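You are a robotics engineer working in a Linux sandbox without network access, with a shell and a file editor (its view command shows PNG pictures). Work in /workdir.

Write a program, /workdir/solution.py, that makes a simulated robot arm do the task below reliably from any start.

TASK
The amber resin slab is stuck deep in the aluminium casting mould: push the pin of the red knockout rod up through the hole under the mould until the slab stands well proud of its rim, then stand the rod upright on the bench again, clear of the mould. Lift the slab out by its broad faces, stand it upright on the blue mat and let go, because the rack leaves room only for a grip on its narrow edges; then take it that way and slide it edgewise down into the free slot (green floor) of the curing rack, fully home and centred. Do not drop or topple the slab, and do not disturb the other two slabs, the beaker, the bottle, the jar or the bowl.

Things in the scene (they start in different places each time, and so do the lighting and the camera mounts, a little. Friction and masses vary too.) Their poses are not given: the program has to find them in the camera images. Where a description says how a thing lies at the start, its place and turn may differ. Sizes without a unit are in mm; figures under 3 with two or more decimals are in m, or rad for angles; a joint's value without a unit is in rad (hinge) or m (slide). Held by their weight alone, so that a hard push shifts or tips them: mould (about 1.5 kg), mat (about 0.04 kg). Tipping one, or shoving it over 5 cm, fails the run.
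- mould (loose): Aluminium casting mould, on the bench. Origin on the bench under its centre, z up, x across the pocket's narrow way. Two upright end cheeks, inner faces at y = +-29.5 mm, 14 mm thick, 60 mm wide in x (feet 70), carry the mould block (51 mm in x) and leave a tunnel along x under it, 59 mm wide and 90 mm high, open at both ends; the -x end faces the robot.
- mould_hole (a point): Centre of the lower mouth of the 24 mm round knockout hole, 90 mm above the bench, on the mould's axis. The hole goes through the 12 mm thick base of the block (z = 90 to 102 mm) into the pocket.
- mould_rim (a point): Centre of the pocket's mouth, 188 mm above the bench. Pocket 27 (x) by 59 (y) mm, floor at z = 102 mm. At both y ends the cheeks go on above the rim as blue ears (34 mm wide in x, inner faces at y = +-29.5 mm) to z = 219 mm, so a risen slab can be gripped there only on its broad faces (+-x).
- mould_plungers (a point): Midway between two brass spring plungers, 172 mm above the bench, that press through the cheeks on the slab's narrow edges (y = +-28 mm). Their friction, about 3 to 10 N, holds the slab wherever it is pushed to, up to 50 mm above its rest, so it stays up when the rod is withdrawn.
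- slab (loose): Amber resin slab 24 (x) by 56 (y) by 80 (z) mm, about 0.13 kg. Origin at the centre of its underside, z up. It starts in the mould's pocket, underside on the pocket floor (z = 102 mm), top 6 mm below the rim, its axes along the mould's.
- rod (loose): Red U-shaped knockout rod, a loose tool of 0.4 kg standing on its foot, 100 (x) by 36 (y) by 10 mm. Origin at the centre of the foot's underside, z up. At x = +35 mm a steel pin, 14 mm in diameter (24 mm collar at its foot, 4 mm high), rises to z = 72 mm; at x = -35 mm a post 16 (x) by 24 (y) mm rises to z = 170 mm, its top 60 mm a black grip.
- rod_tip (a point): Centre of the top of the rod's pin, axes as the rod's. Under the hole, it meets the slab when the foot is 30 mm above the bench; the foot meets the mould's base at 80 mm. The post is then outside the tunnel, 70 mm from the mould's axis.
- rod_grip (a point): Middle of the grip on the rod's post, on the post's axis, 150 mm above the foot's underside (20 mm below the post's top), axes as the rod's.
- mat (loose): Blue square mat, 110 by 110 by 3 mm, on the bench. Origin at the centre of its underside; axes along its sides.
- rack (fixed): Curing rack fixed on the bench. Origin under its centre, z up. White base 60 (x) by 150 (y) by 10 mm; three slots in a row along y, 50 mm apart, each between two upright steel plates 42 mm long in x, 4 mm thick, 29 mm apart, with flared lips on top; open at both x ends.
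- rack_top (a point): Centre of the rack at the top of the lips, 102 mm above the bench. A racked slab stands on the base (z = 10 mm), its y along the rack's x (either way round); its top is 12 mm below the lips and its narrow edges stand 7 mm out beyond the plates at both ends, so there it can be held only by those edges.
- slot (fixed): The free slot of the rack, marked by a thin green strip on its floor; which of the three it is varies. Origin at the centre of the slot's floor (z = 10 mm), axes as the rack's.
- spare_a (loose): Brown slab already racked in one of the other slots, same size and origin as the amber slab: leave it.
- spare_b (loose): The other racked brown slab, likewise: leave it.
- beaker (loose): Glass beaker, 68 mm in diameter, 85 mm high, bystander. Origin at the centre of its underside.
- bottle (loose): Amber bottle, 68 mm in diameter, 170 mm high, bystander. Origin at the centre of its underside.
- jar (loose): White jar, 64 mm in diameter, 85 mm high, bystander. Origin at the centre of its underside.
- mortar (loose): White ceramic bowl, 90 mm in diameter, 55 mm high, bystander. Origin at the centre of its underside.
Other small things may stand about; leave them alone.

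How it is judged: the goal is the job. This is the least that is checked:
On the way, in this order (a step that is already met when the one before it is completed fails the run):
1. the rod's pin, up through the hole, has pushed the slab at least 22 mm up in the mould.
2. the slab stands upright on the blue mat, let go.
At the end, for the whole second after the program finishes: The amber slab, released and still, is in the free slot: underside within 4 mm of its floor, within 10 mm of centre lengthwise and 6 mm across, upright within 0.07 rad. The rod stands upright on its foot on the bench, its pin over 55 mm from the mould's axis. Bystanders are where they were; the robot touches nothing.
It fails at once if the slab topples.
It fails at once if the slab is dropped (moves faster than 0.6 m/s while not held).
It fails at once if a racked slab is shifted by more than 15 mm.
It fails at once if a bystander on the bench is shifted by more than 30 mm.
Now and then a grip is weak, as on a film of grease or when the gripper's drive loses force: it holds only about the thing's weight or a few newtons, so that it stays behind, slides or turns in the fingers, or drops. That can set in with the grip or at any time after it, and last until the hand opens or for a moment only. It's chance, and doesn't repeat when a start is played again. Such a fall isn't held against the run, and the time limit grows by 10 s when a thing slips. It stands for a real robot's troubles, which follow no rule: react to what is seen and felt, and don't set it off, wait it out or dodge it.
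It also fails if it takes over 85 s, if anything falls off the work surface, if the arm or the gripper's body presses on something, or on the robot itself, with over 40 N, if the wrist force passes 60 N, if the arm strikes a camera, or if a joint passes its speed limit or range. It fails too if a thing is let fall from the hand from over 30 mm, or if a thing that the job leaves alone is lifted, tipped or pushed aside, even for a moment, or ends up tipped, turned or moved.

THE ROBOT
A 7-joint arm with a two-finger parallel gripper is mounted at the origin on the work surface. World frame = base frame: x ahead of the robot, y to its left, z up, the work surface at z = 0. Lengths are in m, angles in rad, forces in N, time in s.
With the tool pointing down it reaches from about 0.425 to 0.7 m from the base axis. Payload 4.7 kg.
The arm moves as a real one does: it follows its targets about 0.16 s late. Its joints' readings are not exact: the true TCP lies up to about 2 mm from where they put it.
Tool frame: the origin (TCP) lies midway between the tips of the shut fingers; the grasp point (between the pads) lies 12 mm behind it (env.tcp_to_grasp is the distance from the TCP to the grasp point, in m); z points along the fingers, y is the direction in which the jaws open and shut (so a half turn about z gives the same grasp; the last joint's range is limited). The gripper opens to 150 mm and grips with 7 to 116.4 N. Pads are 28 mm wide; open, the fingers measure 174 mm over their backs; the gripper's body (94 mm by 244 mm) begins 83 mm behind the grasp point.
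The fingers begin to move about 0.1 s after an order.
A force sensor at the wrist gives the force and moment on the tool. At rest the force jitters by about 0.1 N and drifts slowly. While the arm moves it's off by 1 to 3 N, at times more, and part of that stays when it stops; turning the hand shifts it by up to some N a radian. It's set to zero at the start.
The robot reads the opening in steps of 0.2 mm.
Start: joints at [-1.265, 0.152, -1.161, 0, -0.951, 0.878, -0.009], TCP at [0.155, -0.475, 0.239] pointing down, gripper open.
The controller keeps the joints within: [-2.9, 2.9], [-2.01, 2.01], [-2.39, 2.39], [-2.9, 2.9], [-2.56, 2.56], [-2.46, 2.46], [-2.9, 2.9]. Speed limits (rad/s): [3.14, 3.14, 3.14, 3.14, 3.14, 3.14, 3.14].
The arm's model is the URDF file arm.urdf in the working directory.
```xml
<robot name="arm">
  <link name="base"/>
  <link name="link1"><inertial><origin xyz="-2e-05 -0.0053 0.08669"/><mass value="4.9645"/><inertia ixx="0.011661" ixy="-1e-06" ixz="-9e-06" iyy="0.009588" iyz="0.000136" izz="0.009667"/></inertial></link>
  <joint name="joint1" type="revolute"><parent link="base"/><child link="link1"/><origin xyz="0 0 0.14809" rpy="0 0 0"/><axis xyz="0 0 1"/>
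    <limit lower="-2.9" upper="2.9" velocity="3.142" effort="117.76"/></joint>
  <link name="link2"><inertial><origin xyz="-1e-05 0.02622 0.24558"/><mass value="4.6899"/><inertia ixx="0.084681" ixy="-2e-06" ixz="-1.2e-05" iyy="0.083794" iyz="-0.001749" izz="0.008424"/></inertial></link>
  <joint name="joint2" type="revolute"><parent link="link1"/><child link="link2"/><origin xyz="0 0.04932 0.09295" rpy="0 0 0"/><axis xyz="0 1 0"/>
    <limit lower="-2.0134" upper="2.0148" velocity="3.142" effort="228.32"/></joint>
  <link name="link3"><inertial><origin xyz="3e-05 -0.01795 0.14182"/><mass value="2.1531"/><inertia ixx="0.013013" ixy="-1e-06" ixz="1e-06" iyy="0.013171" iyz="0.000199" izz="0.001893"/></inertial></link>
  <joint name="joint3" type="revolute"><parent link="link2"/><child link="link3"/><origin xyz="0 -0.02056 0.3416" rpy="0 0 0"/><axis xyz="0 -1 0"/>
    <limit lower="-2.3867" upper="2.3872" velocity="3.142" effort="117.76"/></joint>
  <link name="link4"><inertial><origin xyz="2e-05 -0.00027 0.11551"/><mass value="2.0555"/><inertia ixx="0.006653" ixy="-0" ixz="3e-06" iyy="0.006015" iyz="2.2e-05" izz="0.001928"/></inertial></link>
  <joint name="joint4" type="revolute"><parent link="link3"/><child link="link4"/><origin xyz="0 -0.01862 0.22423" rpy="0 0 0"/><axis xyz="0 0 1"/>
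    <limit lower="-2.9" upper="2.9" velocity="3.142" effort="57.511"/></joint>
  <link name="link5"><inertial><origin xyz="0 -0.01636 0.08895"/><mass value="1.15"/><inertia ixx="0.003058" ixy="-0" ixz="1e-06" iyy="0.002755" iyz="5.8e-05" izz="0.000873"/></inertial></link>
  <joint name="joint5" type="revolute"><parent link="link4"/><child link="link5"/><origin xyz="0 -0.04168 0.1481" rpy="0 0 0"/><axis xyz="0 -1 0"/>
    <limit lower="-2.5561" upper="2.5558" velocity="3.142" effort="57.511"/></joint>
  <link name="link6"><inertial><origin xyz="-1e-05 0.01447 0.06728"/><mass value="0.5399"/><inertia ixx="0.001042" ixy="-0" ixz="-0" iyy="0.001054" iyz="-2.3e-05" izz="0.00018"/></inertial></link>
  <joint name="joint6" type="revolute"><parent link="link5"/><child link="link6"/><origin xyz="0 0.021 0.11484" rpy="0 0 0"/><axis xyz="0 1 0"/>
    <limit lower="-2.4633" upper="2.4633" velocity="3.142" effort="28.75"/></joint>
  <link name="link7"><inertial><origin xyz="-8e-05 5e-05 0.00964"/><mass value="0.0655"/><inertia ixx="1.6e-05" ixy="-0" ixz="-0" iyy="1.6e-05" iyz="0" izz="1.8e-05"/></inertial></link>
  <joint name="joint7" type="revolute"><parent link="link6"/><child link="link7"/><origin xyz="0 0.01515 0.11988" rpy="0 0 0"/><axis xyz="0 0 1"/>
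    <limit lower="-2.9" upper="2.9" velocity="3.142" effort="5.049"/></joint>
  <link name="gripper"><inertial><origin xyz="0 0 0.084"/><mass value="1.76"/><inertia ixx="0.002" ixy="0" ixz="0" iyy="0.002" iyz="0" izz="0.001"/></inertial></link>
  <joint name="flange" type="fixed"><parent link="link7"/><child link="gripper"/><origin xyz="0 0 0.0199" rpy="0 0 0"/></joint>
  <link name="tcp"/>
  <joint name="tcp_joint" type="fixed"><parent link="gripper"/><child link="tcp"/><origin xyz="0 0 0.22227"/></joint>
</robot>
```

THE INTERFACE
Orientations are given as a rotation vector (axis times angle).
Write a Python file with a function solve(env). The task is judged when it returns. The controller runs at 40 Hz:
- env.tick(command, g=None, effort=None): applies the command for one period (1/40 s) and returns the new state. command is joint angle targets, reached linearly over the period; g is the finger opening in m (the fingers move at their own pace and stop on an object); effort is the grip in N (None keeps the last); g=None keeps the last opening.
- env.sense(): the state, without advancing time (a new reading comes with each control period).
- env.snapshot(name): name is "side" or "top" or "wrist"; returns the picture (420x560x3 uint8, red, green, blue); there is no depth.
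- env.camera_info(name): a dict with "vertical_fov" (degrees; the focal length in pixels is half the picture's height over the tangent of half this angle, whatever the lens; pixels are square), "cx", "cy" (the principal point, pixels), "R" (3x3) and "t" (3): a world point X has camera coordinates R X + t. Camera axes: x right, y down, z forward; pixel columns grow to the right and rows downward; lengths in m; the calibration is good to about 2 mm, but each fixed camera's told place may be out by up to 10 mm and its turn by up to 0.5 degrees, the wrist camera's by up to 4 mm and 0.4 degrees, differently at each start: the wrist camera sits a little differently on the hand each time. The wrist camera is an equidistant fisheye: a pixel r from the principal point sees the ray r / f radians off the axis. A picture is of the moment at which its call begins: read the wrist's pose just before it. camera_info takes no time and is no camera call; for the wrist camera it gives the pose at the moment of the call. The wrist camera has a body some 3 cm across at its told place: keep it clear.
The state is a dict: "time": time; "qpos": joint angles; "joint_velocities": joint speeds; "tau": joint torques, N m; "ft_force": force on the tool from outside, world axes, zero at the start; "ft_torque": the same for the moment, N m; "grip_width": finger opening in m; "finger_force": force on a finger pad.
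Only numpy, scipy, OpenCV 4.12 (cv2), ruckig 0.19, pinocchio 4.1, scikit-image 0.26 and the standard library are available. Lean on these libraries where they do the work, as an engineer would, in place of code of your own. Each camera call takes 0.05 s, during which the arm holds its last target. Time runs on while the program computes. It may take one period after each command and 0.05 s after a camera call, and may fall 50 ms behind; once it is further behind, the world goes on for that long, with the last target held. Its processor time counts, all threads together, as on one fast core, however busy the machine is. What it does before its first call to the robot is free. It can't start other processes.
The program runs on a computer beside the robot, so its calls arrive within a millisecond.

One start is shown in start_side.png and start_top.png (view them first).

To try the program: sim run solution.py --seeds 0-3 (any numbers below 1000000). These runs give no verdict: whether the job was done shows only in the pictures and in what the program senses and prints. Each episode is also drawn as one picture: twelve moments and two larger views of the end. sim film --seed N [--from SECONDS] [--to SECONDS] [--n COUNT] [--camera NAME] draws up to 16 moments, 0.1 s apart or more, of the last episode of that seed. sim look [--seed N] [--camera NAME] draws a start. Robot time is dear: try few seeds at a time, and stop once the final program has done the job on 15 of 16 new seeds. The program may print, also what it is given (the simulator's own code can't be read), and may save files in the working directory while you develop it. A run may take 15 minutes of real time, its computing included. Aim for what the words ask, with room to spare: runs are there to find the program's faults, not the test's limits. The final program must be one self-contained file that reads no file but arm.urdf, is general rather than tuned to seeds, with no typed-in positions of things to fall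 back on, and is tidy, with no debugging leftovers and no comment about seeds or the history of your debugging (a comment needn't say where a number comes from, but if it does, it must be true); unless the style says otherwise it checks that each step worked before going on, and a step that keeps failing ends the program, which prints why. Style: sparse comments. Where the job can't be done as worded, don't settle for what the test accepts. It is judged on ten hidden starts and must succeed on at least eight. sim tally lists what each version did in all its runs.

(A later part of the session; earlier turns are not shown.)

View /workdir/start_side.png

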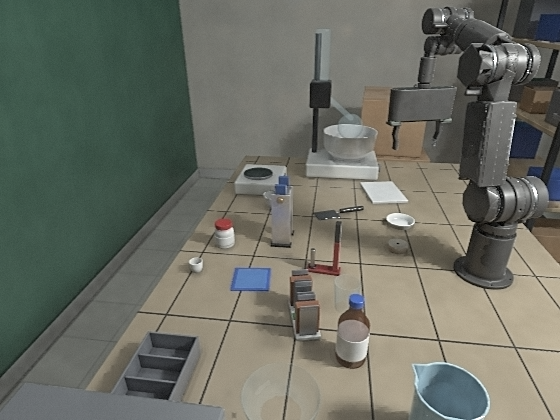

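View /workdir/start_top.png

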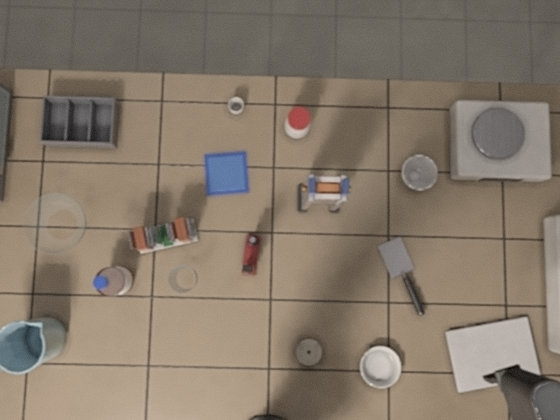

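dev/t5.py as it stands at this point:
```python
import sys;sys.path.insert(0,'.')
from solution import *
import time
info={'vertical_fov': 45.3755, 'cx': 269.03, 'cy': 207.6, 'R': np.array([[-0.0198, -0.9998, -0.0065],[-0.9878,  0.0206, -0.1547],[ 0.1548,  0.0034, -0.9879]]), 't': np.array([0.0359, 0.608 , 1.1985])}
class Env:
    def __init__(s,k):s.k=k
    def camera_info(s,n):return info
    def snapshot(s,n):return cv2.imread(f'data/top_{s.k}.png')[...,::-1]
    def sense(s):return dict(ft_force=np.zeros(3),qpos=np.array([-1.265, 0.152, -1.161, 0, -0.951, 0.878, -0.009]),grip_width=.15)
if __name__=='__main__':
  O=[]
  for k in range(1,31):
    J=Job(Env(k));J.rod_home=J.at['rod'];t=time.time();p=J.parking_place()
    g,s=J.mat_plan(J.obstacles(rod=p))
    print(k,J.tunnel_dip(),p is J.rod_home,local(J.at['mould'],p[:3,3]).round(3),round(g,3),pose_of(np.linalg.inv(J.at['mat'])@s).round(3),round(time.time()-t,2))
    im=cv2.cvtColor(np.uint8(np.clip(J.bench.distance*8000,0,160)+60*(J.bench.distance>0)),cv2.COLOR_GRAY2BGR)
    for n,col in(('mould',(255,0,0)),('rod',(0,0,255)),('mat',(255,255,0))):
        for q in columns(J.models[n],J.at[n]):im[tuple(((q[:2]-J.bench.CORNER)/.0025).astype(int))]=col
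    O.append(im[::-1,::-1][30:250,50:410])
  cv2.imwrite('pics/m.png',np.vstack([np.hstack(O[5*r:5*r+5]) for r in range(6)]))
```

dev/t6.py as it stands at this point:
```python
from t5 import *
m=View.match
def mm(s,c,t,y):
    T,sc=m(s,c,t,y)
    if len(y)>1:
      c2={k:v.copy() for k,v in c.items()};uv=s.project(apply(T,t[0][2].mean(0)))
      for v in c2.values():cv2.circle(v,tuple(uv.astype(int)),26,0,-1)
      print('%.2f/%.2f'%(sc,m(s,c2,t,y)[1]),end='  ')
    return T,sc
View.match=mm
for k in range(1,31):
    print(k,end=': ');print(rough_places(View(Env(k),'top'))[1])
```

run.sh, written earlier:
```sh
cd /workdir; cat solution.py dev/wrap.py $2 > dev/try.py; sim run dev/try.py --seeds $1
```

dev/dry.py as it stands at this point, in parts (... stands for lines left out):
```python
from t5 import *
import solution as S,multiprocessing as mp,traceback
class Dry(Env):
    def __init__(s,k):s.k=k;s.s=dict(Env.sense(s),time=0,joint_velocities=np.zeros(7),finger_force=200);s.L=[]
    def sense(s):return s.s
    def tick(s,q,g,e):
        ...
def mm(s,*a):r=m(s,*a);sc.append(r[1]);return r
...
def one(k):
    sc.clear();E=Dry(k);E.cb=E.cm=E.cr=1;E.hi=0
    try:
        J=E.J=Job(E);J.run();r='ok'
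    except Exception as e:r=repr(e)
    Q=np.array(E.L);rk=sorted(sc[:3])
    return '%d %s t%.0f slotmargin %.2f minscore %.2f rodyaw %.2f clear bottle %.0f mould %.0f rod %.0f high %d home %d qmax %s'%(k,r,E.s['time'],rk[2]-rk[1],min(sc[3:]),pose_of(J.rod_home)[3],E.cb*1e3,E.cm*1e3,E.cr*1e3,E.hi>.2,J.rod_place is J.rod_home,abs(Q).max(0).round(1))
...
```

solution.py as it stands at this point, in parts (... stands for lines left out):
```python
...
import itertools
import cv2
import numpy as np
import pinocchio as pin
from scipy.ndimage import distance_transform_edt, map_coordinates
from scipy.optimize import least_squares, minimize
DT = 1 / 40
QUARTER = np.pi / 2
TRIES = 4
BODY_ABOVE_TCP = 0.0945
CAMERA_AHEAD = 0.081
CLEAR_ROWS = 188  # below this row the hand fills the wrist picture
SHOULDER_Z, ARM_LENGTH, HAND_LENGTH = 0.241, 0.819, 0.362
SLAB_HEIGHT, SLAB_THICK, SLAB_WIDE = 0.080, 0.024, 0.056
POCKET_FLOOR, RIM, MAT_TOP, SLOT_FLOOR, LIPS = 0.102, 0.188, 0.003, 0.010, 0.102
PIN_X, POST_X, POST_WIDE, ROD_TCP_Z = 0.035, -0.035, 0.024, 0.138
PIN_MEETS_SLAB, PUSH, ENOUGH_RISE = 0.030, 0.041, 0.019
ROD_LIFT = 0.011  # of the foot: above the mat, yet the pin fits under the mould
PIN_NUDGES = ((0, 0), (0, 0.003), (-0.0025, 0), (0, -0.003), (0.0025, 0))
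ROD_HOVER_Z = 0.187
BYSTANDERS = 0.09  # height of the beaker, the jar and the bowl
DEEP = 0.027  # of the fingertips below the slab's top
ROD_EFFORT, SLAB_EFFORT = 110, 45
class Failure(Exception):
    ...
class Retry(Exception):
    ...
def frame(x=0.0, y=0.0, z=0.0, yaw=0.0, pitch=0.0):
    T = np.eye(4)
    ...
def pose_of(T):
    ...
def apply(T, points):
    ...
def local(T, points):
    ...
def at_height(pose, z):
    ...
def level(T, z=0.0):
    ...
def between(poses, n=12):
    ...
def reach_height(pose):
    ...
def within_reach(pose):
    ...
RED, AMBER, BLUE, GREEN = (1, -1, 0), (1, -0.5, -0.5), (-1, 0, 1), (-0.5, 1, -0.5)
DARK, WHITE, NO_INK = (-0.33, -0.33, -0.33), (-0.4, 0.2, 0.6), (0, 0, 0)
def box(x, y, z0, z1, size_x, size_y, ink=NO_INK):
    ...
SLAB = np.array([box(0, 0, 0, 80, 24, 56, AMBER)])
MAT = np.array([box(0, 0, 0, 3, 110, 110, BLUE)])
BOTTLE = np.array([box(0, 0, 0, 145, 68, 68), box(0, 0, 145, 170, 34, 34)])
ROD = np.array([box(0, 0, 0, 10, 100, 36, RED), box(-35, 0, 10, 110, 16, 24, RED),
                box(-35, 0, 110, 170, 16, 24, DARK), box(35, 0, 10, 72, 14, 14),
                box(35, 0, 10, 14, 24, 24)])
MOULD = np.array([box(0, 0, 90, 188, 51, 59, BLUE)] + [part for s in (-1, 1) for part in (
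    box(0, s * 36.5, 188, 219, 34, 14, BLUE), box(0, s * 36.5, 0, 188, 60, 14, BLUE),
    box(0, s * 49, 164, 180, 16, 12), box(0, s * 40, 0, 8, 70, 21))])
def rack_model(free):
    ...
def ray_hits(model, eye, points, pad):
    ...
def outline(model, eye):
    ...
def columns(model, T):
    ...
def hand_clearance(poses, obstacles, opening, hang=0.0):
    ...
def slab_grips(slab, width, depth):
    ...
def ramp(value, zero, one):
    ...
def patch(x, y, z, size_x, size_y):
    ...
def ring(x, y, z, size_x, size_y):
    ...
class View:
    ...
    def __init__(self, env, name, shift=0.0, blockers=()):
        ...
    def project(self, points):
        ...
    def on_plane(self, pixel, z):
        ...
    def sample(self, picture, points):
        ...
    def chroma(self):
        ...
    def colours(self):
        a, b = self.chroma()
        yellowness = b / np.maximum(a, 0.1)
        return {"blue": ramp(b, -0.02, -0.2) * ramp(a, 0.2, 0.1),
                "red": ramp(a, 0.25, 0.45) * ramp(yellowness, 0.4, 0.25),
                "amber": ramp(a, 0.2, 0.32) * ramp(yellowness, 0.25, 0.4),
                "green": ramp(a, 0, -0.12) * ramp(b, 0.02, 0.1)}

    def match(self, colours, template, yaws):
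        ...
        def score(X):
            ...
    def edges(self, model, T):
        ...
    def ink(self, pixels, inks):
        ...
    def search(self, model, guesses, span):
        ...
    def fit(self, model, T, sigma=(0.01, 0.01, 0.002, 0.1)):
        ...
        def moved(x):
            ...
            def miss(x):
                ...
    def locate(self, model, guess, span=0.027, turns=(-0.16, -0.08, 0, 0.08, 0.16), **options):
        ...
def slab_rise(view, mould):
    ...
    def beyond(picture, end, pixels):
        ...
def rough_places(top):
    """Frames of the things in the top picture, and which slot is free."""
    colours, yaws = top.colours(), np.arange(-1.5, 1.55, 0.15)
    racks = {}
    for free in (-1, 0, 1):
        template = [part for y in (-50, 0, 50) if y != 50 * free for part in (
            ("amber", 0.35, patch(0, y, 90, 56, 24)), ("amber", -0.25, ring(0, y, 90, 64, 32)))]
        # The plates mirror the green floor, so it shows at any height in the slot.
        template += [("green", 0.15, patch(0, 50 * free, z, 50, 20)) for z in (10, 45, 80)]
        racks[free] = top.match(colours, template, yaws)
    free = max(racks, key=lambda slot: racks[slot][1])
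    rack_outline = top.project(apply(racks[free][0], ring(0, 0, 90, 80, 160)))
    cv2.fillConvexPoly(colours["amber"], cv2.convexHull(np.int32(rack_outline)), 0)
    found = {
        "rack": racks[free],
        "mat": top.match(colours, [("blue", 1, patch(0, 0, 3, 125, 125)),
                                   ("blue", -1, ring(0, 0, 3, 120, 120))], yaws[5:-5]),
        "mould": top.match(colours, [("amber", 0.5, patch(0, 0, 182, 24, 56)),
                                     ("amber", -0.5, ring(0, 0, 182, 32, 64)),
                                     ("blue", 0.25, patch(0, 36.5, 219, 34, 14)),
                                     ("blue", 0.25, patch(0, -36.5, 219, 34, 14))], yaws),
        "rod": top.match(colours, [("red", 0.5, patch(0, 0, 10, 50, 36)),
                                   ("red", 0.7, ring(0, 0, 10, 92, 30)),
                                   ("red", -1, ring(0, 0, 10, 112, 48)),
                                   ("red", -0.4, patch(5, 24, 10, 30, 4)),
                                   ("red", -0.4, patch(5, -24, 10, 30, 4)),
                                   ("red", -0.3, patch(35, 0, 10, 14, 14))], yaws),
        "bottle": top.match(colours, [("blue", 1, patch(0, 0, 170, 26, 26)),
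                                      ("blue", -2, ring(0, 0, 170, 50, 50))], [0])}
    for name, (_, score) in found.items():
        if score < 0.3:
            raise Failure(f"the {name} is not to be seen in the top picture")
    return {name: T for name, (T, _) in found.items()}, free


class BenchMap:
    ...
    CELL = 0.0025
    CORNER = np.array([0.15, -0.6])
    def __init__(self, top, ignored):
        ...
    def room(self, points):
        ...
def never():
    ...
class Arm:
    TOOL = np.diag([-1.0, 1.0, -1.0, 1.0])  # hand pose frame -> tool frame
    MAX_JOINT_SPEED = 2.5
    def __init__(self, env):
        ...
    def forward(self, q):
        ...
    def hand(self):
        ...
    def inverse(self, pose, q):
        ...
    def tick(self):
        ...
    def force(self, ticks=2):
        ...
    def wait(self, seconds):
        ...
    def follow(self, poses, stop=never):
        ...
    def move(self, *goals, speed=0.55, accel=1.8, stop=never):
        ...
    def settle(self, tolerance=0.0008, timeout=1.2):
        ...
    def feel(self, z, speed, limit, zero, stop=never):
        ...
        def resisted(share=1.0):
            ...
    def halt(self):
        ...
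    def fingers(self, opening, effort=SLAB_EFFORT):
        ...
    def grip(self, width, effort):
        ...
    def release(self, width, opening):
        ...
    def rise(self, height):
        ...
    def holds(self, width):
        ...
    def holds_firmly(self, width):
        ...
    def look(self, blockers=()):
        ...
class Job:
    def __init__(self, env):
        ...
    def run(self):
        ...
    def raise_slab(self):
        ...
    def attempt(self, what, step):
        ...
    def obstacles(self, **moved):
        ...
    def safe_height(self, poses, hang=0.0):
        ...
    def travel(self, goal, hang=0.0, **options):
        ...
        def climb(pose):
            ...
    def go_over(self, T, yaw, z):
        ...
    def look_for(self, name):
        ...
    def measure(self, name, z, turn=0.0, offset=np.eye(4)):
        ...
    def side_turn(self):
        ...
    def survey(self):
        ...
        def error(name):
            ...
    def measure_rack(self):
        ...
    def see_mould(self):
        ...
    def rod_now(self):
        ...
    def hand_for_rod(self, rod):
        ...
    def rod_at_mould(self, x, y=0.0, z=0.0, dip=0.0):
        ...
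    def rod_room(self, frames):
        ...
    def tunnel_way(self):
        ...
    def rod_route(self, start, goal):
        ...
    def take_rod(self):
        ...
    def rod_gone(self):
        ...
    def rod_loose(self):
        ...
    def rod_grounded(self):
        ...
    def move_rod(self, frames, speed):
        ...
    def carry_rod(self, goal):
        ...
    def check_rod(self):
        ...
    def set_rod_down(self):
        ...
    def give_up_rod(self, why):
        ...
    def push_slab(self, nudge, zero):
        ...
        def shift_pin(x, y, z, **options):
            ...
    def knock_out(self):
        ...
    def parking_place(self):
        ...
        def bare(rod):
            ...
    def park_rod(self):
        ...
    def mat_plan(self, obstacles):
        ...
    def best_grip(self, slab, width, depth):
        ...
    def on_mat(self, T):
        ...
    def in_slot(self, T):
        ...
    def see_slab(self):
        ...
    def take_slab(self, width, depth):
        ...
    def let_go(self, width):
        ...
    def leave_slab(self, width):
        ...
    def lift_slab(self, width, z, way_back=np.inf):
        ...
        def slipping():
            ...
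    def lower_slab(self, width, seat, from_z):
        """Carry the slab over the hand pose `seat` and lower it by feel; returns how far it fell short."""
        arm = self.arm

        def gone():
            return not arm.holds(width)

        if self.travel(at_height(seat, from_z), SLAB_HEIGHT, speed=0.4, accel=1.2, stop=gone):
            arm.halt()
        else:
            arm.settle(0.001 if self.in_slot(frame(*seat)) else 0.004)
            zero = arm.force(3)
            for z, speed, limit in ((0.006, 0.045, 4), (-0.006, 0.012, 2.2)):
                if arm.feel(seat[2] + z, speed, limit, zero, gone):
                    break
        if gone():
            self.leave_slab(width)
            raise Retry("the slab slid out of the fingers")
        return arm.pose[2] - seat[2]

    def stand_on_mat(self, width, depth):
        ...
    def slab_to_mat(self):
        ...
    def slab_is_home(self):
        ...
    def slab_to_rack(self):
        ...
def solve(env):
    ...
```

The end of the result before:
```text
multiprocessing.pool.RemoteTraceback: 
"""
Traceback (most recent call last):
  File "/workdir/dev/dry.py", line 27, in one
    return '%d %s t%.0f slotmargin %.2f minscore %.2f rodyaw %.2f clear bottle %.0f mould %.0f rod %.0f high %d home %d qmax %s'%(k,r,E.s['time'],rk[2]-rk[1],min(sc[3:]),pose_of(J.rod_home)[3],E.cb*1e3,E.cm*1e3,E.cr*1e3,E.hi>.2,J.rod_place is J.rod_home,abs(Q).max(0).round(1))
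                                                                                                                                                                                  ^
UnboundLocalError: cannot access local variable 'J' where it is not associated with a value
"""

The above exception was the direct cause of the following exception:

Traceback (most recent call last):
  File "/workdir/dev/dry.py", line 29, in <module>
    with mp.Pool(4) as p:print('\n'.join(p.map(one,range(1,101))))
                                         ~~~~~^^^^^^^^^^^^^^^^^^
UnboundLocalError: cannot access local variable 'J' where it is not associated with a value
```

```bash
cd /workdir; sed -i 's/^    except Exception as e:r=repr(e)/    except Exception as e:return "%d FAIL %r %s"%(k,e,np.round(sc,2))/' dev/dry.py; OMP_NUM_THREADS=1 OPENBLAS_NUM_THREADS=1 python dev/dry.py
```

```text
1 ok t46 slotmargin 0.19 minscore 0.74 rodyaw 0.49 clear bottle -0 mould 14 rod 113 high 0 home 0 qmax [1.3 0.9 1.7 0.  1.1 1.7 1.8]
2 ok t48 slotmargin 0.29 minscore 0.76 rodyaw 0.07 clear bottle -0 mould 24 rod 29 high 0 home 0 qmax [1.3 0.9 1.4 0.  1.  1.7 1.6]
3 ok t45 slotmargin 0.40 minscore 0.71 rodyaw 0.23 clear bottle 38 mould 14 rod 113 high 0 home 0 qmax [1.3 0.9 1.6 0.  1.  1.7 1.6]
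4 ok t46 slotmargin 0.29 minscore 0.62 rodyaw -0.19 clear bottle 49 mould 23 rod 113 high 0 home 0 qmax [1.3 1.  1.5 0.  1.  1.3 2.2]
5 ok t43 slotmargin 0.20 minscore 0.82 rodyaw -0.31 clear bottle -0 mould 20 rod 70 high 0 home 0 qmax [1.3 0.9 1.5 0.  1.  1.3 2.4]
6 ok t49 slotmargin 0.30 minscore 0.53 rodyaw 0.52 clear bottle 57 mould 10 rod 73 high 0 home 0 qmax [1.3 1.  1.5 0.  1.  1.7 2. ]
7 ok t45 slotmargin 0.26 minscore 0.74 rodyaw -0.41 clear bottle 80 mould 24 rod 113 high 0 home 0 qmax [1.3 0.9 1.5 0.  1.  1.3 1.9]
8 ok t45 slotmargin 0.29 minscore 0.64 rodyaw -0.42 clear bottle 7 mould 13 rod 71 high 0 home 0 qmax [1.3 0.8 1.5 0.  1.  1.5 1.5]
9 ok t48 slotmargin 0.23 minscore 0.78 rodyaw -0.10 clear bottle -3 mould 7 rod 57 high 0 home 0 qmax [1.3 0.6 1.6 0.  1.1 1.2 2.2]
10 ok t49 slotmargin 0.29 minscore 0.62 rodyaw 0.06 clear bottle 20 mould 10 rod 73 high 0 home 0 qmax [1.3 0.9 1.4 0.  1.  1.7 2.1]
11 ok t45 slotmargin 0.30 minscore 0.72 rodyaw -0.14 clear bottle 34 mould 12 rod 76 high 0 home 0 qmax [1.3 0.5 1.8 0.  1.1 1.2 2.1]
12 ok t43 slotmargin 0.32 minscore 0.83 rodyaw 0.42 clear bottle -0 mould 19 rod 77 high 0 home 0 qmax [1.3 0.7 1.7 0.  1.1 1.3 1.6]
13 ok t48 slotmargin 0.40 minscore 0.72 rodyaw 0.10 clear bottle 46 mould 8 rod 73 high 0 home 0 qmax [1.3 0.8 1.5 0.  1.  1.6 2.1]
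14 ok t53 slotmargin 0.17 minscore 0.77 rodyaw -0.52 clear bottle 22 mould 24 rod 113 high 1 home 0 qmax [1.3 1.  1.5 0.  1.  1.7 1.8]
15 ok t45 slotmargin 0.29 minscore 0.69 rodyaw 0.59 clear bottle -0 mould 23 rod 48 high 0 home 0 qmax [1.3 0.8 1.5 0.  1.  1.5 2. ]
16 ok t47 slotmargin 0.29 minscore 0.75 rodyaw 0.28 clear bottle 7 mould 18 rod 44 high 0 home 0 qmax [1.3 0.8 1.5 0.  1.  1.3 2.2]
17 ok t52 slotmargin 0.29 minscore 0.58 rodyaw 0.14 clear bottle -0 mould 23 rod 113 high 1 home 0 qmax [1.3 0.7 1.5 0.1 1.  1.4 1.7]
18 ok t48 slotmargin 0.26 minscore 0.65 rodyaw 0.61 clear bottle -0 mould 24 rod 102 high 0 home 0 qmax [1.3 0.9 1.5 0.  1.  1.7 2. ]
19 ok t45 slotmargin 0.29 minscore 0.54 rodyaw 0.30 clear bottle 63 mould 20 rod 73 high 0 home 0 qmax [1.3 0.7 1.5 0.  1.  1.4 1.8]
20 ok t51 slotmargin 0.44 minscore 0.51 rodyaw -0.36 clear bottle 89 mould 23 rod 113 high 1 home 0 qmax [1.3 0.9 1.5 0.1 1.1 1.6 1.5]
21 ok t44 slotmargin 0.43 minscore 0.65 rodyaw 0.24 clear bottle 71 mould 20 rod 68 high 0 home 0 qmax [1.3 1.  1.6 0.  1.  1.7 1.6]
22 ok t45 slotmargin 0.28 minscore 0.76 rodyaw -0.32 clear bottle 7 mould 20 rod 73 high 0 home 0 qmax [1.3 0.6 1.5 0.  1.  1.3 1.5]
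23 ok t43 slotmargin 0.28 minscore 0.80 rodyaw -0.40 clear bottle 37 mould 20 rod 39 high 0 home 0 qmax [1.3 0.8 1.5 0.  1.  1.3 2.5]
24 ok t48 slotmargin 0.28 minscore 0.63 rodyaw 0.00 clear bottle 69 mould 9 rod 75 high 0 home 0 qmax [1.3 0.7 1.7 0.  1.1 1.2 2.2]
25 ok t53 slotmargin 0.12 minscore 0.61 rodyaw 0.10 clear bottle 7 mould 23 rod 113 high 1 home 0 qmax [1.3 0.8 1.4 0.1 1.  1.5 1.8]
26 ok t48 slotmargin 0.20 minscore 0.57 rodyaw -0.14 clear bottle 7 mould 22 rod 113 high 0 home 0 qmax [1.3 1.  1.4 0.  1.  1.7 2.2]
27 ok t48 slotmargin 0.30 minscore 0.77 rodyaw -0.42 clear bottle 77 mould 12 rod 73 high 0 home 0 qmax [1.3 0.9 1.4 0.  1.  1.7 2. ]
28 ok t46 slotmargin 0.17 minscore 0.62 rodyaw 0.55 clear bottle 6 mould 24 rod 113 high 0 home 0 qmax [1.3 0.6 1.5 0.  1.  1.3 1.7]
29 ok t46 slotmargin 0.41 minscore 0.79 rodyaw -0.05 clear bottle 68 mould 10 rod 76 high 0 home 0 qmax [1.3 1.  1.3 0.  1.  1.6 2.3]
30 ok t46 slotmargin 0.24 minscore 0.77 rodyaw 0.61 clear bottle 32 mould 24 rod 113 high 0 home 0 qmax [1.3 0.6 1.6 0.  1.1 1.3 1.9]
31 ok t47 slotmargin 0.20 minscore 0.76 rodyaw 0.37 clear bottle 7 mould 23 rod 113 high 0 home 0 qmax [1.3 1.1 1.6 0.  1.  1.4 2.1]
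32 ok t44 slotmargin 0.16 minscore 0.82 rodyaw 0.15 clear bottle 9 mould 9 rod 69 high 0 home 0 qmax [1.3 0.7 1.5 0.  1.  1.3 1.7]
33 ok t47 slotmargin 0.27 minscore 0.78 rodyaw -0.05 clear bottle 27 mould 21 rod 64 high 0 home 0 qmax [1.3 1.  1.5 0.  1.  1.7 1.6]
34 ok t51 slotmargin 0.29 minscore 0.55 rodyaw 0.04 clear bottle 47 mould 20 rod 105 high 1 home 0 qmax [1.3 0.8 1.5 0.1 1.1 1.5 1.9]
35 ok t46 slotmargin 0.28 minscore 0.62 rodyaw -0.65 clear bottle -0 mould 14 rod 113 high 0 home 0 qmax [1.3 0.6 1.7 0.  1.1 1.3 1.8]
36 ok t46 slotmargin 0.39 minscore 0.83 rodyaw 0.21 clear bottle 85 mould 20 rod 69 high 0 home 0 qmax [1.3 1.  1.3 0.  1.  1.7 2. ]
37 ok t45 slotmargin 0.40 minscore 0.70 rodyaw 0.02 clear bottle 91 mould 14 rod 93 high 0 home 0 qmax [1.3 0.7 1.7 0.  1.  1.4 1.6]
38 ok t45 slotmargin 0.31 minscore 0.65 rodyaw -0.52 clear bottle 20 mould 24 rod 113 high 0 home 0 qmax [1.3 1.  1.6 0.  1.  1.7 1.9]
39 ok t47 slotmargin 0.16 minscore 0.74 rodyaw -0.14 clear bottle 36 mould 20 rod 69 high 0 home 0 qmax [1.3 0.9 1.5 0.  1.  1.6 1.5]
40 ok t52 slotmargin 0.28 minscore 0.71 rodyaw -0.11 clear bottle 7 mould 23 rod 113 high 1 home 0 qmax [1.3 0.7 1.6 0.1 1.1 1.4 2.3]
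41 ok t52 slotmargin 0.29 minscore 0.55 rodyaw 0.16 clear bottle -0 mould 23 rod 113 high 1 home 0 qmax [1.3 1.  1.4 0.1 1.  1.7 1.6]
42 ok t46 slotmargin 0.25 minscore 0.70 rodyaw 0.33 clear bottle 68 mould 14 rod 113 high 0 home 0 qmax [1.3 1.1 1.7 0.  1.1 1.6 2.1]
43 ok t54 slotmargin 0.26 minscore 0.77 rodyaw 0.54 clear bottle 66 mould 23 rod 113 high 1 home 0 qmax [1.3 1.1 1.4 0.2 1.  1.5 2.1]
44 ok t50 slotmargin 0.31 minscore 0.76 rodyaw 0.04 clear bottle 82 mould 20 rod 83 high 1 home 0 qmax [1.3 0.8 1.6 0.  1.1 1.3 1.3]
45 ok t52 slotmargin 0.28 minscore 0.68 rodyaw 0.06 clear bottle 7 mould 23 rod 84 high 1 home 0 qmax [1.3 0.9 1.4 0.1 1.  1.7 1.5]
46 ok t53 slotmargin 0.25 minscore 0.65 rodyaw -0.00 clear bottle 44 mould 20 rod 73 high 1 home 0 qmax [1.3 0.8 1.5 0.1 1.  1.5 1.4]
47 ok t48 slotmargin 0.25 minscore 0.74 rodyaw 0.19 clear bottle 50 mould 12 rod 69 high 0 home 0 qmax [1.3 0.8 1.6 0.  1.1 1.5 2. ]
48 ok t56 slotmargin 0.19 minscore 0.73 rodyaw -0.25 clear bottle 15 mould 15 rod 101 high 1 home 0 qmax [1.3 0.8 1.6 0.1 1.1 1.3 2.2]
49 ok t48 slotmargin 0.29 minscore 0.67 rodyaw 0.44 clear bottle 23 mould 11 rod 73 high 0 home 0 qmax [1.3 0.7 1.6 0.  1.1 1.5 1.8]
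50 ok t44 slotmargin 0.39 minscore 0.76 rodyaw -0.03 clear bottle 60 mould 20 rod 73 high 0 home 0 qmax [1.3 0.8 1.5 0.  1.  1.5 1.4]
51 ok t48 slotmargin 0.38 minscore 0.70 rodyaw 0.52 clear bottle -0 mould 23 rod 105 high 0 home 0 qmax [1.3 0.7 1.4 0.  1.  1.4 2.1]
52 ok t47 slotmargin 0.22 minscore 0.68 rodyaw -0.17 clear bottle -0 mould 24 rod 113 high 0 home 0 qmax [1.3 1.  1.4 0.  1.  1.7 1.7]
53 ok t46 slotmargin 0.29 minscore 0.65 rodyaw -0.28 clear bottle 47 mould 24 rod 108 high 0 home 0 qmax [1.3 1.  1.3 0.  1.  1.7 1.9]
54 ok t48 slotmargin 0.32 minscore 0.64 rodyaw -0.16 clear bottle 7 mould 24 rod 113 high 1 home 0 qmax [1.3 0.7 1.7 0.  1.1 1.3 2.1]
55 ok t47 slotmargin 0.29 minscore 0.75 rodyaw -0.06 clear bottle 29 mould 23 rod 113 high 0 home 0 qmax [1.3 1.  1.4 0.  1.  1.7 1.7]
56 ok t52 slotmargin 0.30 minscore 0.72 rodyaw 0.21 clear bottle 4 mould 23 rod 113 high 1 home 0 qmax [1.3 0.8 1.4 0.1 1.  1.5 2.1]
57 ok t45 slotmargin 0.28 minscore 0.76 rodyaw -0.18 clear bottle 58 mould 23 rod 113 high 0 home 0 qmax [1.3 0.8 1.6 0.  1.1 1.6 1.8]
58 ok t44 slotmargin 0.20 minscore 0.61 rodyaw -0.11 clear bottle 1 mould 11 rod 73 high 0 home 0 qmax [1.3 0.6 1.8 0.  1.1 1.2 1.7]
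59 ok t47 slotmargin 0.42 minscore 0.71 rodyaw 0.27 clear bottle 124 mould 21 rod 73 high 0 home 0 qmax [1.3 0.6 1.6 0.  1.1 1.3 1.8]
60 ok t48 slotmargin 0.29 minscore 0.56 rodyaw -0.50 clear bottle 130 mould 23 rod 113 high 0 home 0 qmax [1.3 1.  1.5 0.  1.  1.7 1.6]
61 ok t46 slotmargin 0.20 minscore 0.75 rodyaw 0.36 clear bottle -0 mould 20 rod 113 high 0 home 0 qmax [1.3 0.8 1.7 0.  1.1 1.5 1.6]
62 ok t45 slotmargin 0.31 minscore 0.70 rodyaw -0.15 clear bottle -0 mould 23 rod 97 high 0 home 0 qmax [1.3 0.7 1.6 0.  1.1 1.4 2.2]
63 ok t47 slotmargin 0.17 minscore 0.72 rodyaw -0.09 clear bottle 47 mould 21 rod 113 high 0 home 0 qmax [1.3 1.  1.7 0.  1.1 1.7 1.6]
64 ok t46 slotmargin 0.21 minscore 0.86 rodyaw 0.47 clear bottle 7 mould 20 rod 69 high 0 home 0 qmax [1.3 1.  1.5 0.  1.  1.7 2.2]
65 ok t45 slotmargin 0.30 minscore 0.79 rodyaw -0.06 clear bottle -0 mould 24 rod 113 high 0 home 0 qmax [1.3 0.6 1.7 0.  1.1 1.3 1.7]
66 ok t44 slotmargin 0.24 minscore 0.65 rodyaw -0.11 clear bottle -0 mould 23 rod 71 high 0 home 0 qmax [1.3 0.6 1.5 0.  1.  1.3 1.8]
67 ok t45 slotmargin 0.21 minscore 0.84 rodyaw -0.00 clear bottle -0 mould 23 rod 113 high 0 home 0 qmax [1.3 0.8 1.5 0.  1.  1.5 1.8]
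68 ok t45 slotmargin 0.28 minscore 0.46 rodyaw 0.27 clear bottle 78 mould 24 rod 113 high 0 home 0 qmax [1.3 0.9 1.6 0.  1.1 1.7 1.8]
69 ok t44 slotmargin 0.29 minscore 0.78 rodyaw 0.38 clear bottle -0 mould 23 rod 113 high 0 home 0 qmax [1.3 0.6 1.5 0.  1.  1.3 1.8]
70 ok t45 slotmargin 0.28 minscore 0.71 rodyaw -0.01 clear bottle 12 mould 14 rod 108 high 0 home 0 qmax [1.3 0.7 1.7 0.  1.1 1.4 1.6]
71 FAIL Failure('the rod is not to be seen in the top picture') [0.96 0.3  0.6  0.99 0.69 0.2  0.98]
72 ok t53 slotmargin 0.17 minscore 0.71 rodyaw -0.22 clear bottle 7 mould 24 rod 104 high 1 home 0 qmax [1.3 0.7 1.6 0.1 1.  1.4 1.4]
73 ok t52 slotmargin 0.40 minscore 0.65 rodyaw -0.61 clear bottle 112 mould 24 rod 55 high 1 home 1 qmax [1.3 0.9 1.5 0.2 1.  1.6 1.5]
74 ok t45 slotmargin 0.42 minscore 0.79 rodyaw 0.38 clear bottle 70 mould 24 rod 107 high 0 home 0 qmax [1.3 0.5 1.6 0.  1.1 1.2 1.6]
75 ok t45 slotmargin 0.30 minscore 0.65 rodyaw 0.19 clear bottle 20 mould 24 rod 102 high 0 home 0 qmax [1.3 0.9 1.4 0.  1.  1.6 2.1]
76 ok t45 slotmargin 0.24 minscore 0.79 rodyaw -0.28 clear bottle 64 mould 14 rod 14 high 0 home 0 qmax [1.3 0.9 1.4 0.  1.  1.7 2.4]
77 ok t49 slotmargin 0.31 minscore 0.71 rodyaw 0.25 clear bottle 71 mould 14 rod 101 high 0 home 0 qmax [1.3 1.1 1.6 0.  1.1 1.7 2.3]
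78 ok t46 slotmargin 0.26 minscore 0.80 rodyaw -0.02 clear bottle 68 mould 24 rod 104 high 0 home 0 qmax [1.3 1.  1.5 0.  1.1 1.7 1.8]
79 ok t45 slotmargin 0.43 minscore 0.50 rodyaw -0.28 clear bottle 72 mould 24 rod 113 high 0 home 0 qmax [1.3 0.9 1.5 0.  1.  1.7 1.8]
80 ok t46 slotmargin 0.31 minscore 0.73 rodyaw 0.08 clear bottle 24 mould 21 rod 113 high 0 home 0 qmax [1.3 1.  1.5 0.  1.  1.7 1.9]
81 ok t46 slotmargin 0.20 minscore 0.74 rodyaw 0.14 clear bottle 14 mould 10 rod 113 high 0 home 0 qmax [1.3 0.7 1.7 0.  1.  1.3 1.8]
82 ok t46 slotmargin 0.29 minscore 0.79 rodyaw -0.22 clear bottle 89 mould 20 rod 72 high 0 home 0 qmax [1.3 0.9 1.6 0.  1.1 1.7 2. ]
83 ok t49 slotmargin 0.29 minscore 0.61 rodyaw -0.28 clear bottle 56 mould 10 rod 73 high 0 home 0 qmax [1.3 1.  1.4 0.  1.  1.7 1.9]
84 ok t46 slotmargin 0.34 minscore 0.72 rodyaw 0.30 clear bottle -0 mould 23 rod 70 high 0 home 0 qmax [1.3 1.  1.3 0.  1.  1.7 1.6]
85 ok t44 slotmargin 0.30 minscore 0.59 rodyaw 0.04 clear bottle -0 mould 23 rod 56 high 0 home 0 qmax [1.3 0.5 1.6 0.  1.1 1.2 1.8]
86 ok t55 slotmargin 0.30 minscore 0.55 rodyaw -0.13 clear bottle 20 mould 24 rod 28 high 1 home 1 qmax [1.3 0.5 1.5 0.1 1.  1.2 2.5]
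87 ok t52 slotmargin 0.29 minscore 0.71 rodyaw -0.16 clear bottle 7 mould 24 rod 69 high 1 home 0 qmax [1.3 0.6 1.5 0.1 1.  1.3 1.6]
88 ok t50 slotmargin 0.25 minscore 0.70 rodyaw 0.56 clear bottle 59 mould 7 rod 73 high 0 home 0 qmax [1.3 0.9 1.5 0.  1.  1.4 2.4]
89 ok t46 slotmargin 0.27 minscore 0.82 rodyaw 0.20 clear bottle 7 mould 20 rod 90 high 0 home 0 qmax [1.3 0.9 1.6 0.  1.  1.7 1.7]
90 ok t45 slotmargin 0.23 minscore 0.54 rodyaw 0.22 clear bottle 75 mould 14 rod 113 high 0 home 0 qmax [1.3 0.7 1.5 0.  1.  1.2 1.8]
91 ok t45 slotmargin 0.30 minscore 0.77 rodyaw 0.26 clear bottle 124 mould 24 rod 74 high 0 home 0 qmax [1.3 1.  1.3 0.  1.  1.7 1.5]
92 ok t44 slotmargin 0.28 minscore 0.61 rodyaw -0.56 clear bottle 124 mould 24 rod 113 high 0 home 0 qmax [1.3 0.8 1.6 0.  1.  1.5 1.7]
93 ok t46 slotmargin 0.31 minscore 0.67 rodyaw 0.50 clear bottle 40 mould 10 rod 88 high 0 home 0 qmax [1.3 1.  1.6 0.  1.  1.7 2.3]
94 ok t47 slotmargin 0.23 minscore 0.72 rodyaw 0.44 clear bottle 7 mould 24 rod 113 high 0 home 0 qmax [1.3 0.9 1.7 0.  1.1 1.6 1.7]
95 ok t44 slotmargin 0.26 minscore 0.83 rodyaw 0.26 clear bottle 3 mould 21 rod 63 high 0 home 0 qmax [1.3 0.8 1.5 0.  1.  1.5 2.2]
96 ok t51 slotmargin 0.41 minscore 0.73 rodyaw -0.61 clear bottle 89 mould 14 rod 120 high 1 home 0 qmax [1.3 0.9 1.7 0.1 1.1 1.6 1.9]
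97 ok t46 slotmargin 0.25 minscore 0.64 rodyaw -0.07 clear bottle 24 mould 24 rod 97 high 0 home 0 qmax [1.3 1.  1.4 0.  1.  1.7 1.8]
98 ok t45 slotmargin 0.23 minscore 0.61 rodyaw -0.55 clear bottle 23 mould 23 rod 113 high 0 home 0 qmax [1.3 0.8 1.4 0.  1.  1.6 1.8]
99 ok t45 slotmargin 0.20 minscore 0.63 rodyaw -0.69 clear bottle -0 mould 23 rod 83 high 0 home 0 qmax [1.3 0.8 1.4 0.  1.  1.6 1.8]
100 ok t45 slotmargin 0.35 minscore 0.61 rodyaw -0.23 clear bottle 72 mould 23 rod 75 high 0 home 0 qmax [1.3 0.8 1.6 0.  1.1 1.5 1.7]
```

```bash
cd /workdir; cat > dev/t10.py <<'E'
from t5 import *
O=[]
for k in (71,68,79,19):
    v=View(Env(k),'top');c=v.colours();a,b=v.chroma()
    g=lambda x:cv2.cvtColor(np.uint8(np.clip(x*255,0,255)),cv2.COLOR_GRAY2BGR)
    O.append(np.vstack([x[110:310,150:410] for x in (np.uint8(v.image[...,::-1]),g(c['red']),g(a))]))
cv2.imwrite('pics/m.png',cv2.resize(np.hstack(O),None,fx=1.8,fy=1.8,interpolation=cv2.INTER_CUBIC))
E
python dev/t10.py
```

View /workdir/pics/m.png

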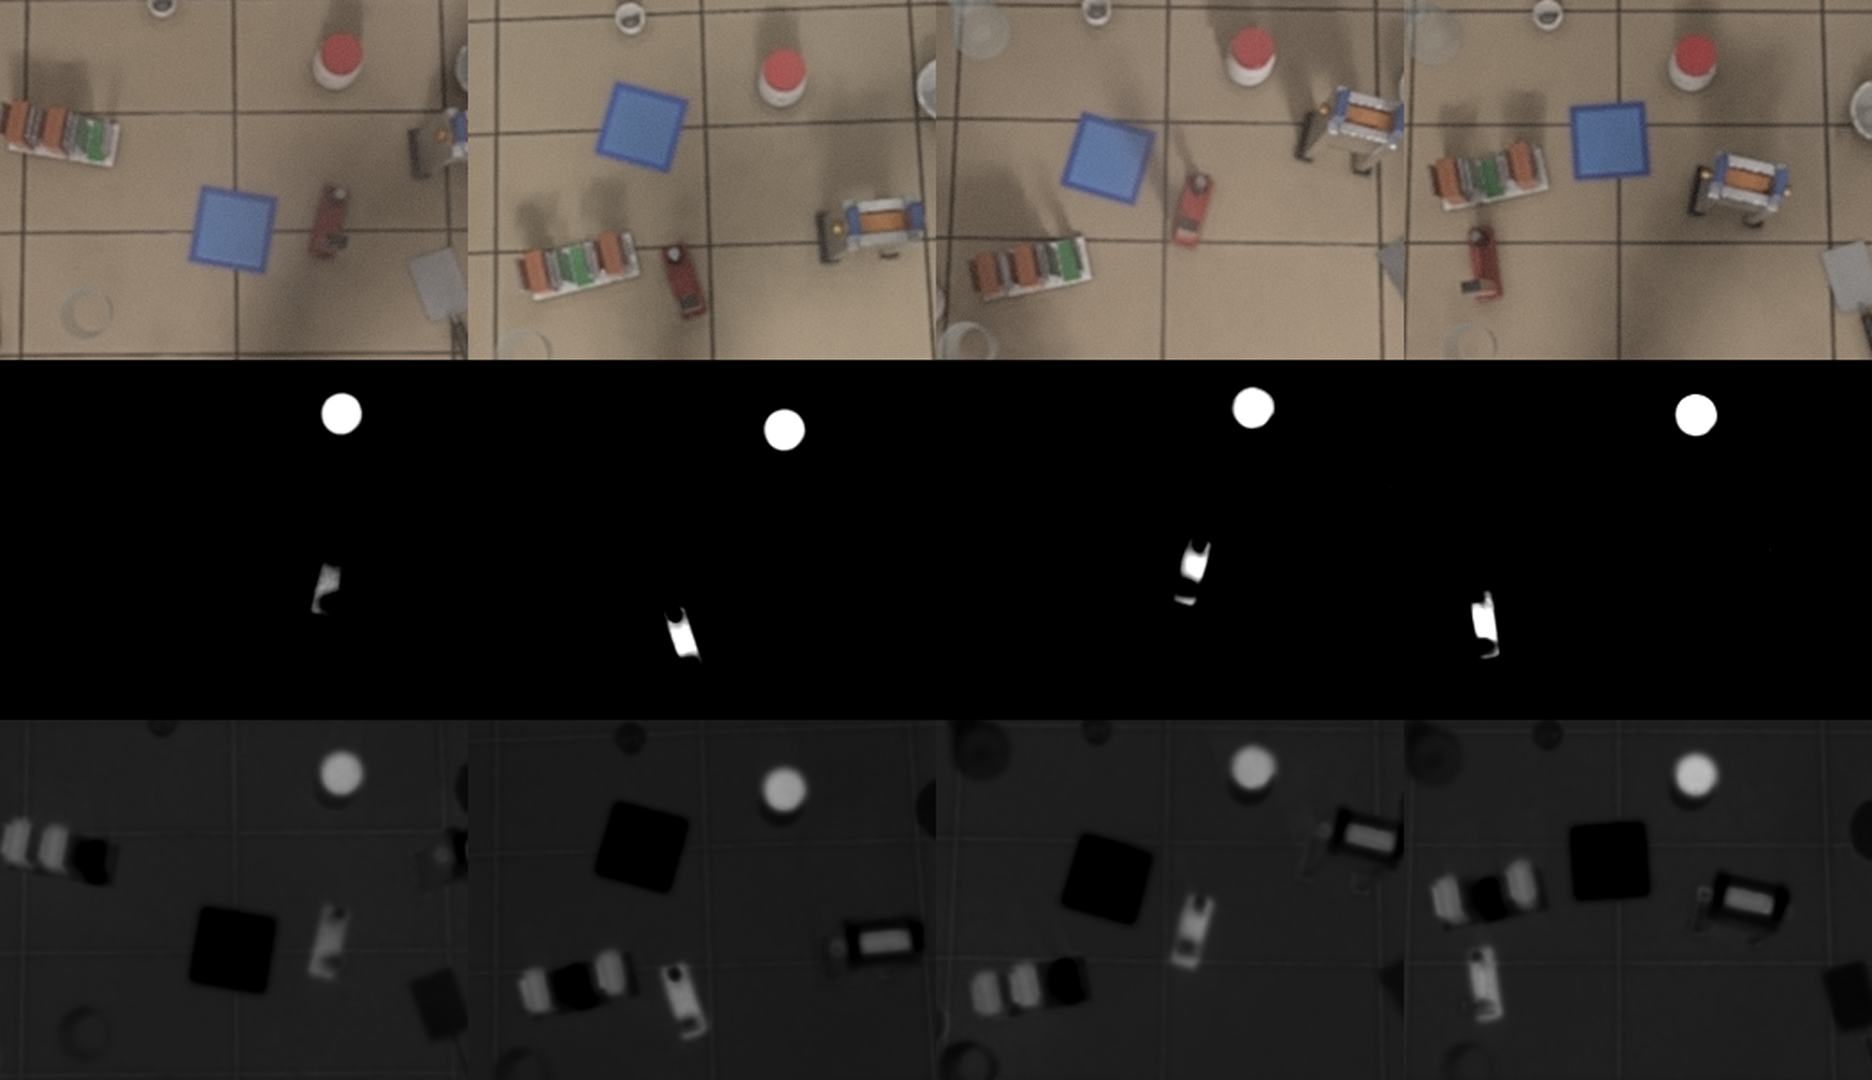

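```bash
cd /workdir; python - <<'E'
s=open('solution.py').read()
def rep(a,new):
    global s
    assert s.count(a)==1,a;s=s.replace(a,new)
rep('''        yellowness = b / np.maximum(a, 0.1)
''','')
rep('ramp(a, 0.25, 0.45) * ramp(yellowness, 0.4, 0.25)','ramp(a - b, 0.06, 0.22) * ramp(b, 0.18, 0.12)')
rep('ramp(yellowness, 0.25, 0.4)','ramp(b / np.maximum(a, 0.1), 0.25, 0.4)')
rep('''            arm.settle(0.001 if self.in_slot(frame(*seat)) else 0.004)
            zero = arm.force(3)
            for z, speed, limit in ((0.006, 0.045, 4), (-0.006, 0.012, 2.2)):
''','''            tolerance, overtravel = (0.001, 0.003) if self.in_slot(frame(*seat)) else (0.004, 0.006)
            arm.settle(tolerance)
            zero = arm.force(3)
            for z, speed, limit in ((0.006, 0.045, 4), (-overtravel, 0.012, 2.2)):
''')
open('solution.py','w').write(s)
E
cat > dev/t6.py <<'E'
from t5 import *
import multiprocessing as mp
m=View.match;out=[]
def mm(s,c,t,y):
    T,sc=m(s,c,t,y)
    c2={k:v.copy() for k,v in c.items()};uv=s.project(apply(T,t[0][2].mean(0)))
    for v in c2.values():cv2.circle(v,tuple(uv.astype(int)),30,0,-1)
    out.append((sc,m(s,c2,t,y)[1]));return T,sc
View.match=mm
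def one(k):
    out.clear();at,f=rough_places(View(Env(k),'top'));return np.r_[np.ravel(out[3:]),pose_of(at['rod'])[[0,1,3]]]
with mp.Pool(4) as p:R=np.array(p.map(one,range(1,101)))
np.set_printoptions(precision=2,suppress=True)
print('mat mould rod bottle: min best',R[:,0:8:2].min(0),'max second',R[:,1:8:2].max(0),'min margin',(R[:,0:8:2]-R[:,1:8:2]).min(0),(R[:,0:8:2]-R[:,1:8:2]).argmin(0)+1,R[:,8:].min(0),R[:,8:].max(0))
E
OMP_NUM_THREADS=1 OPENBLAS_NUM_THREADS=1 python dev/t6.py
cat > dev/i3.py <<'E'
_mr=Job.measure_rack;_n=[0]
def _m(s):
    _mr(s);_n[0]+=1
    if _n[0]==1:s.slot=s.slot@frame(0.0,0,0)@frame(.0115)
Job.measure_rack=_m
E
sh dev/run.sh 71 dev/i3.py; for s in 86 41; do sh dev/run.sh $s; done
```

```text
mat mould rod bottle: min best [0.9  0.51 0.66 0.96] max second [0.28 0.39 0.49 0.84] min margin [0.68 0.27 0.21 0.15] [78  6 16 43] [ 0.42 -0.14 -0.68] [0.66 0.21 0.61]
seed 71: ran (71.39 s, 0.94 s of it while the program computed)
  peaks (forces smoothed over 0.04 s; joint_speed as a share of its limit): {'wrist_N': 9.04, 'joint_speed': 0.78}
  printed:
    57.9 s, trying to rack the slab: the slab would not go down the slot
    done: the slab is in the rack
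    slab in slot [ 0.   0.   0.   0.3 -0. ] pushes 1 depths ['0.027', '0.027', '0.027'] short ['-0.001', '0.093', '0.000', '0.001'] min ff 44.84154224395752
    log 23
seed 71 drawn, picture: /workdir/pics/film_27_71.png
1 run
seed 86: ran (58.97 s, 0.74 s of it while the program computed)
  peaks (forces smoothed over 0.04 s; joint_speed as a share of its limit): {'wrist_N': 8.4, 'joint_speed': 0.78}
  printed:
    done: the slab is in the rack
    slab in slot [ 0.3  0.   0.  -0.2  0. ] pushes 1 depths ['0.026', '0.027'] short ['-0.002', '0.000'] min ff 44.8934805393219
    log 24
seed 86 drawn, picture: /workdir/pics/film_28_86.png
1 run
seed 41: ran (56.78 s, 0.8 s of it while the program computed)
  peaks (forces smoothed over 0.04 s; joint_speed as a share of its limit): {'wrist_N': 8.66, 'joint_speed': 0.78}
  printed:
    done: the slab is in the rack
    slab in slot [ 0.2  0.2  0.   0.1 -0. ] pushes 1 depths ['0.027', '0.009'] short ['0.001', '-0.000'] min ff 44.98091518878937
    log 25
seed 41 drawn, picture: /workdir/pics/film_29_41.png
1 run
```

```bash
cd /workdir; python - <<'E'
s=open('solution.py').read()
def rep(a,new):
    global s
    assert s.count(a)==1,a;s=s.replace(a,new)
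rep('''    racks = {}
''','''
    def blank(colour, T, border):
        cv2.fillConvexPoly(colours[colour], cv2.convexHull(np.int32(top.project(apply(T, border)))), 0)

    racks = {}
''')
rep('''    rack_outline = top.project(apply(racks[free][0], ring(0, 0, 90, 80, 160)))
    cv2.fillConvexPoly(colours["amber"], cv2.convexHull(np.int32(rack_outline)), 0)
''','''    blank("amber", racks[free][0], ring(0, 0, 90, 80, 160))
''')
a=s.index(''', yaws),
        "bottle"''');b=s.index('    for name, (_, score) in found')
s=s[:a]+''', yaws)}
    blank("blue", found["mould"][0], ring(0, 0, 205, 70, 120))
    found["bottle"] = top.match(colours, [("blue", 1, patch(0, 0, 170, 26, 26)),
                                          ("blue", -2, ring(0, 0, 170, 50, 50))], [0])
'''+s[b:]
rep('is not to be seen in the top picture','cannot be found in the top picture')
open('solution.py','w').write(s)
E
OMP_NUM_THREADS=1 OPENBLAS_NUM_THREADS=1 python dev/t6.py
cat > dev/diff.py <<'E'
import sys,subprocess,cv2,numpy as np
O=[]
for s in sys.argv[1:]:
    f=subprocess.run(f'sim film --seed {s} --from 0 --to 200 --n 2 --camera top',shell=True,capture_output=True,text=True).stdout.split()[-1]
    a=cv2.imread(f);A,B=a[80:400,50:530],a[80:400,650:1130]
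    def e(x):
        g=np.log(cv2.GaussianBlur(x.astype(np.float32).mean(2),(0,0),.8)+8);return np.clip(128+500*(g-cv2.GaussianBlur(g,(0,0),3)),0,255)
    D=np.uint8(np.dstack([e(B),e(B),e(A)]));B=B.copy();cv2.putText(B,s,(5,22),0,.8,(0,255,255),2);O.append(np.hstack([B,D]))
if len(O)%2:O.append(O[0]*0)
cv2.imwrite('pics/m.png',np.vstack([np.hstack(O[i:i+2]) for i in range(0,len(O),2)]))
E
python dev/diff.py 71 86 41 103 106 107
```

View /workdir/pics/m.png

```text
mat mould rod bottle: min best [0.9  0.51 0.66 0.96] max second [0.28 0.39 0.49 0.11] min margin [0.68 0.27 0.21 0.89] [78  6 16 36] [ 0.42 -0.14 -0.68] [0.66 0.21 0.61]
```

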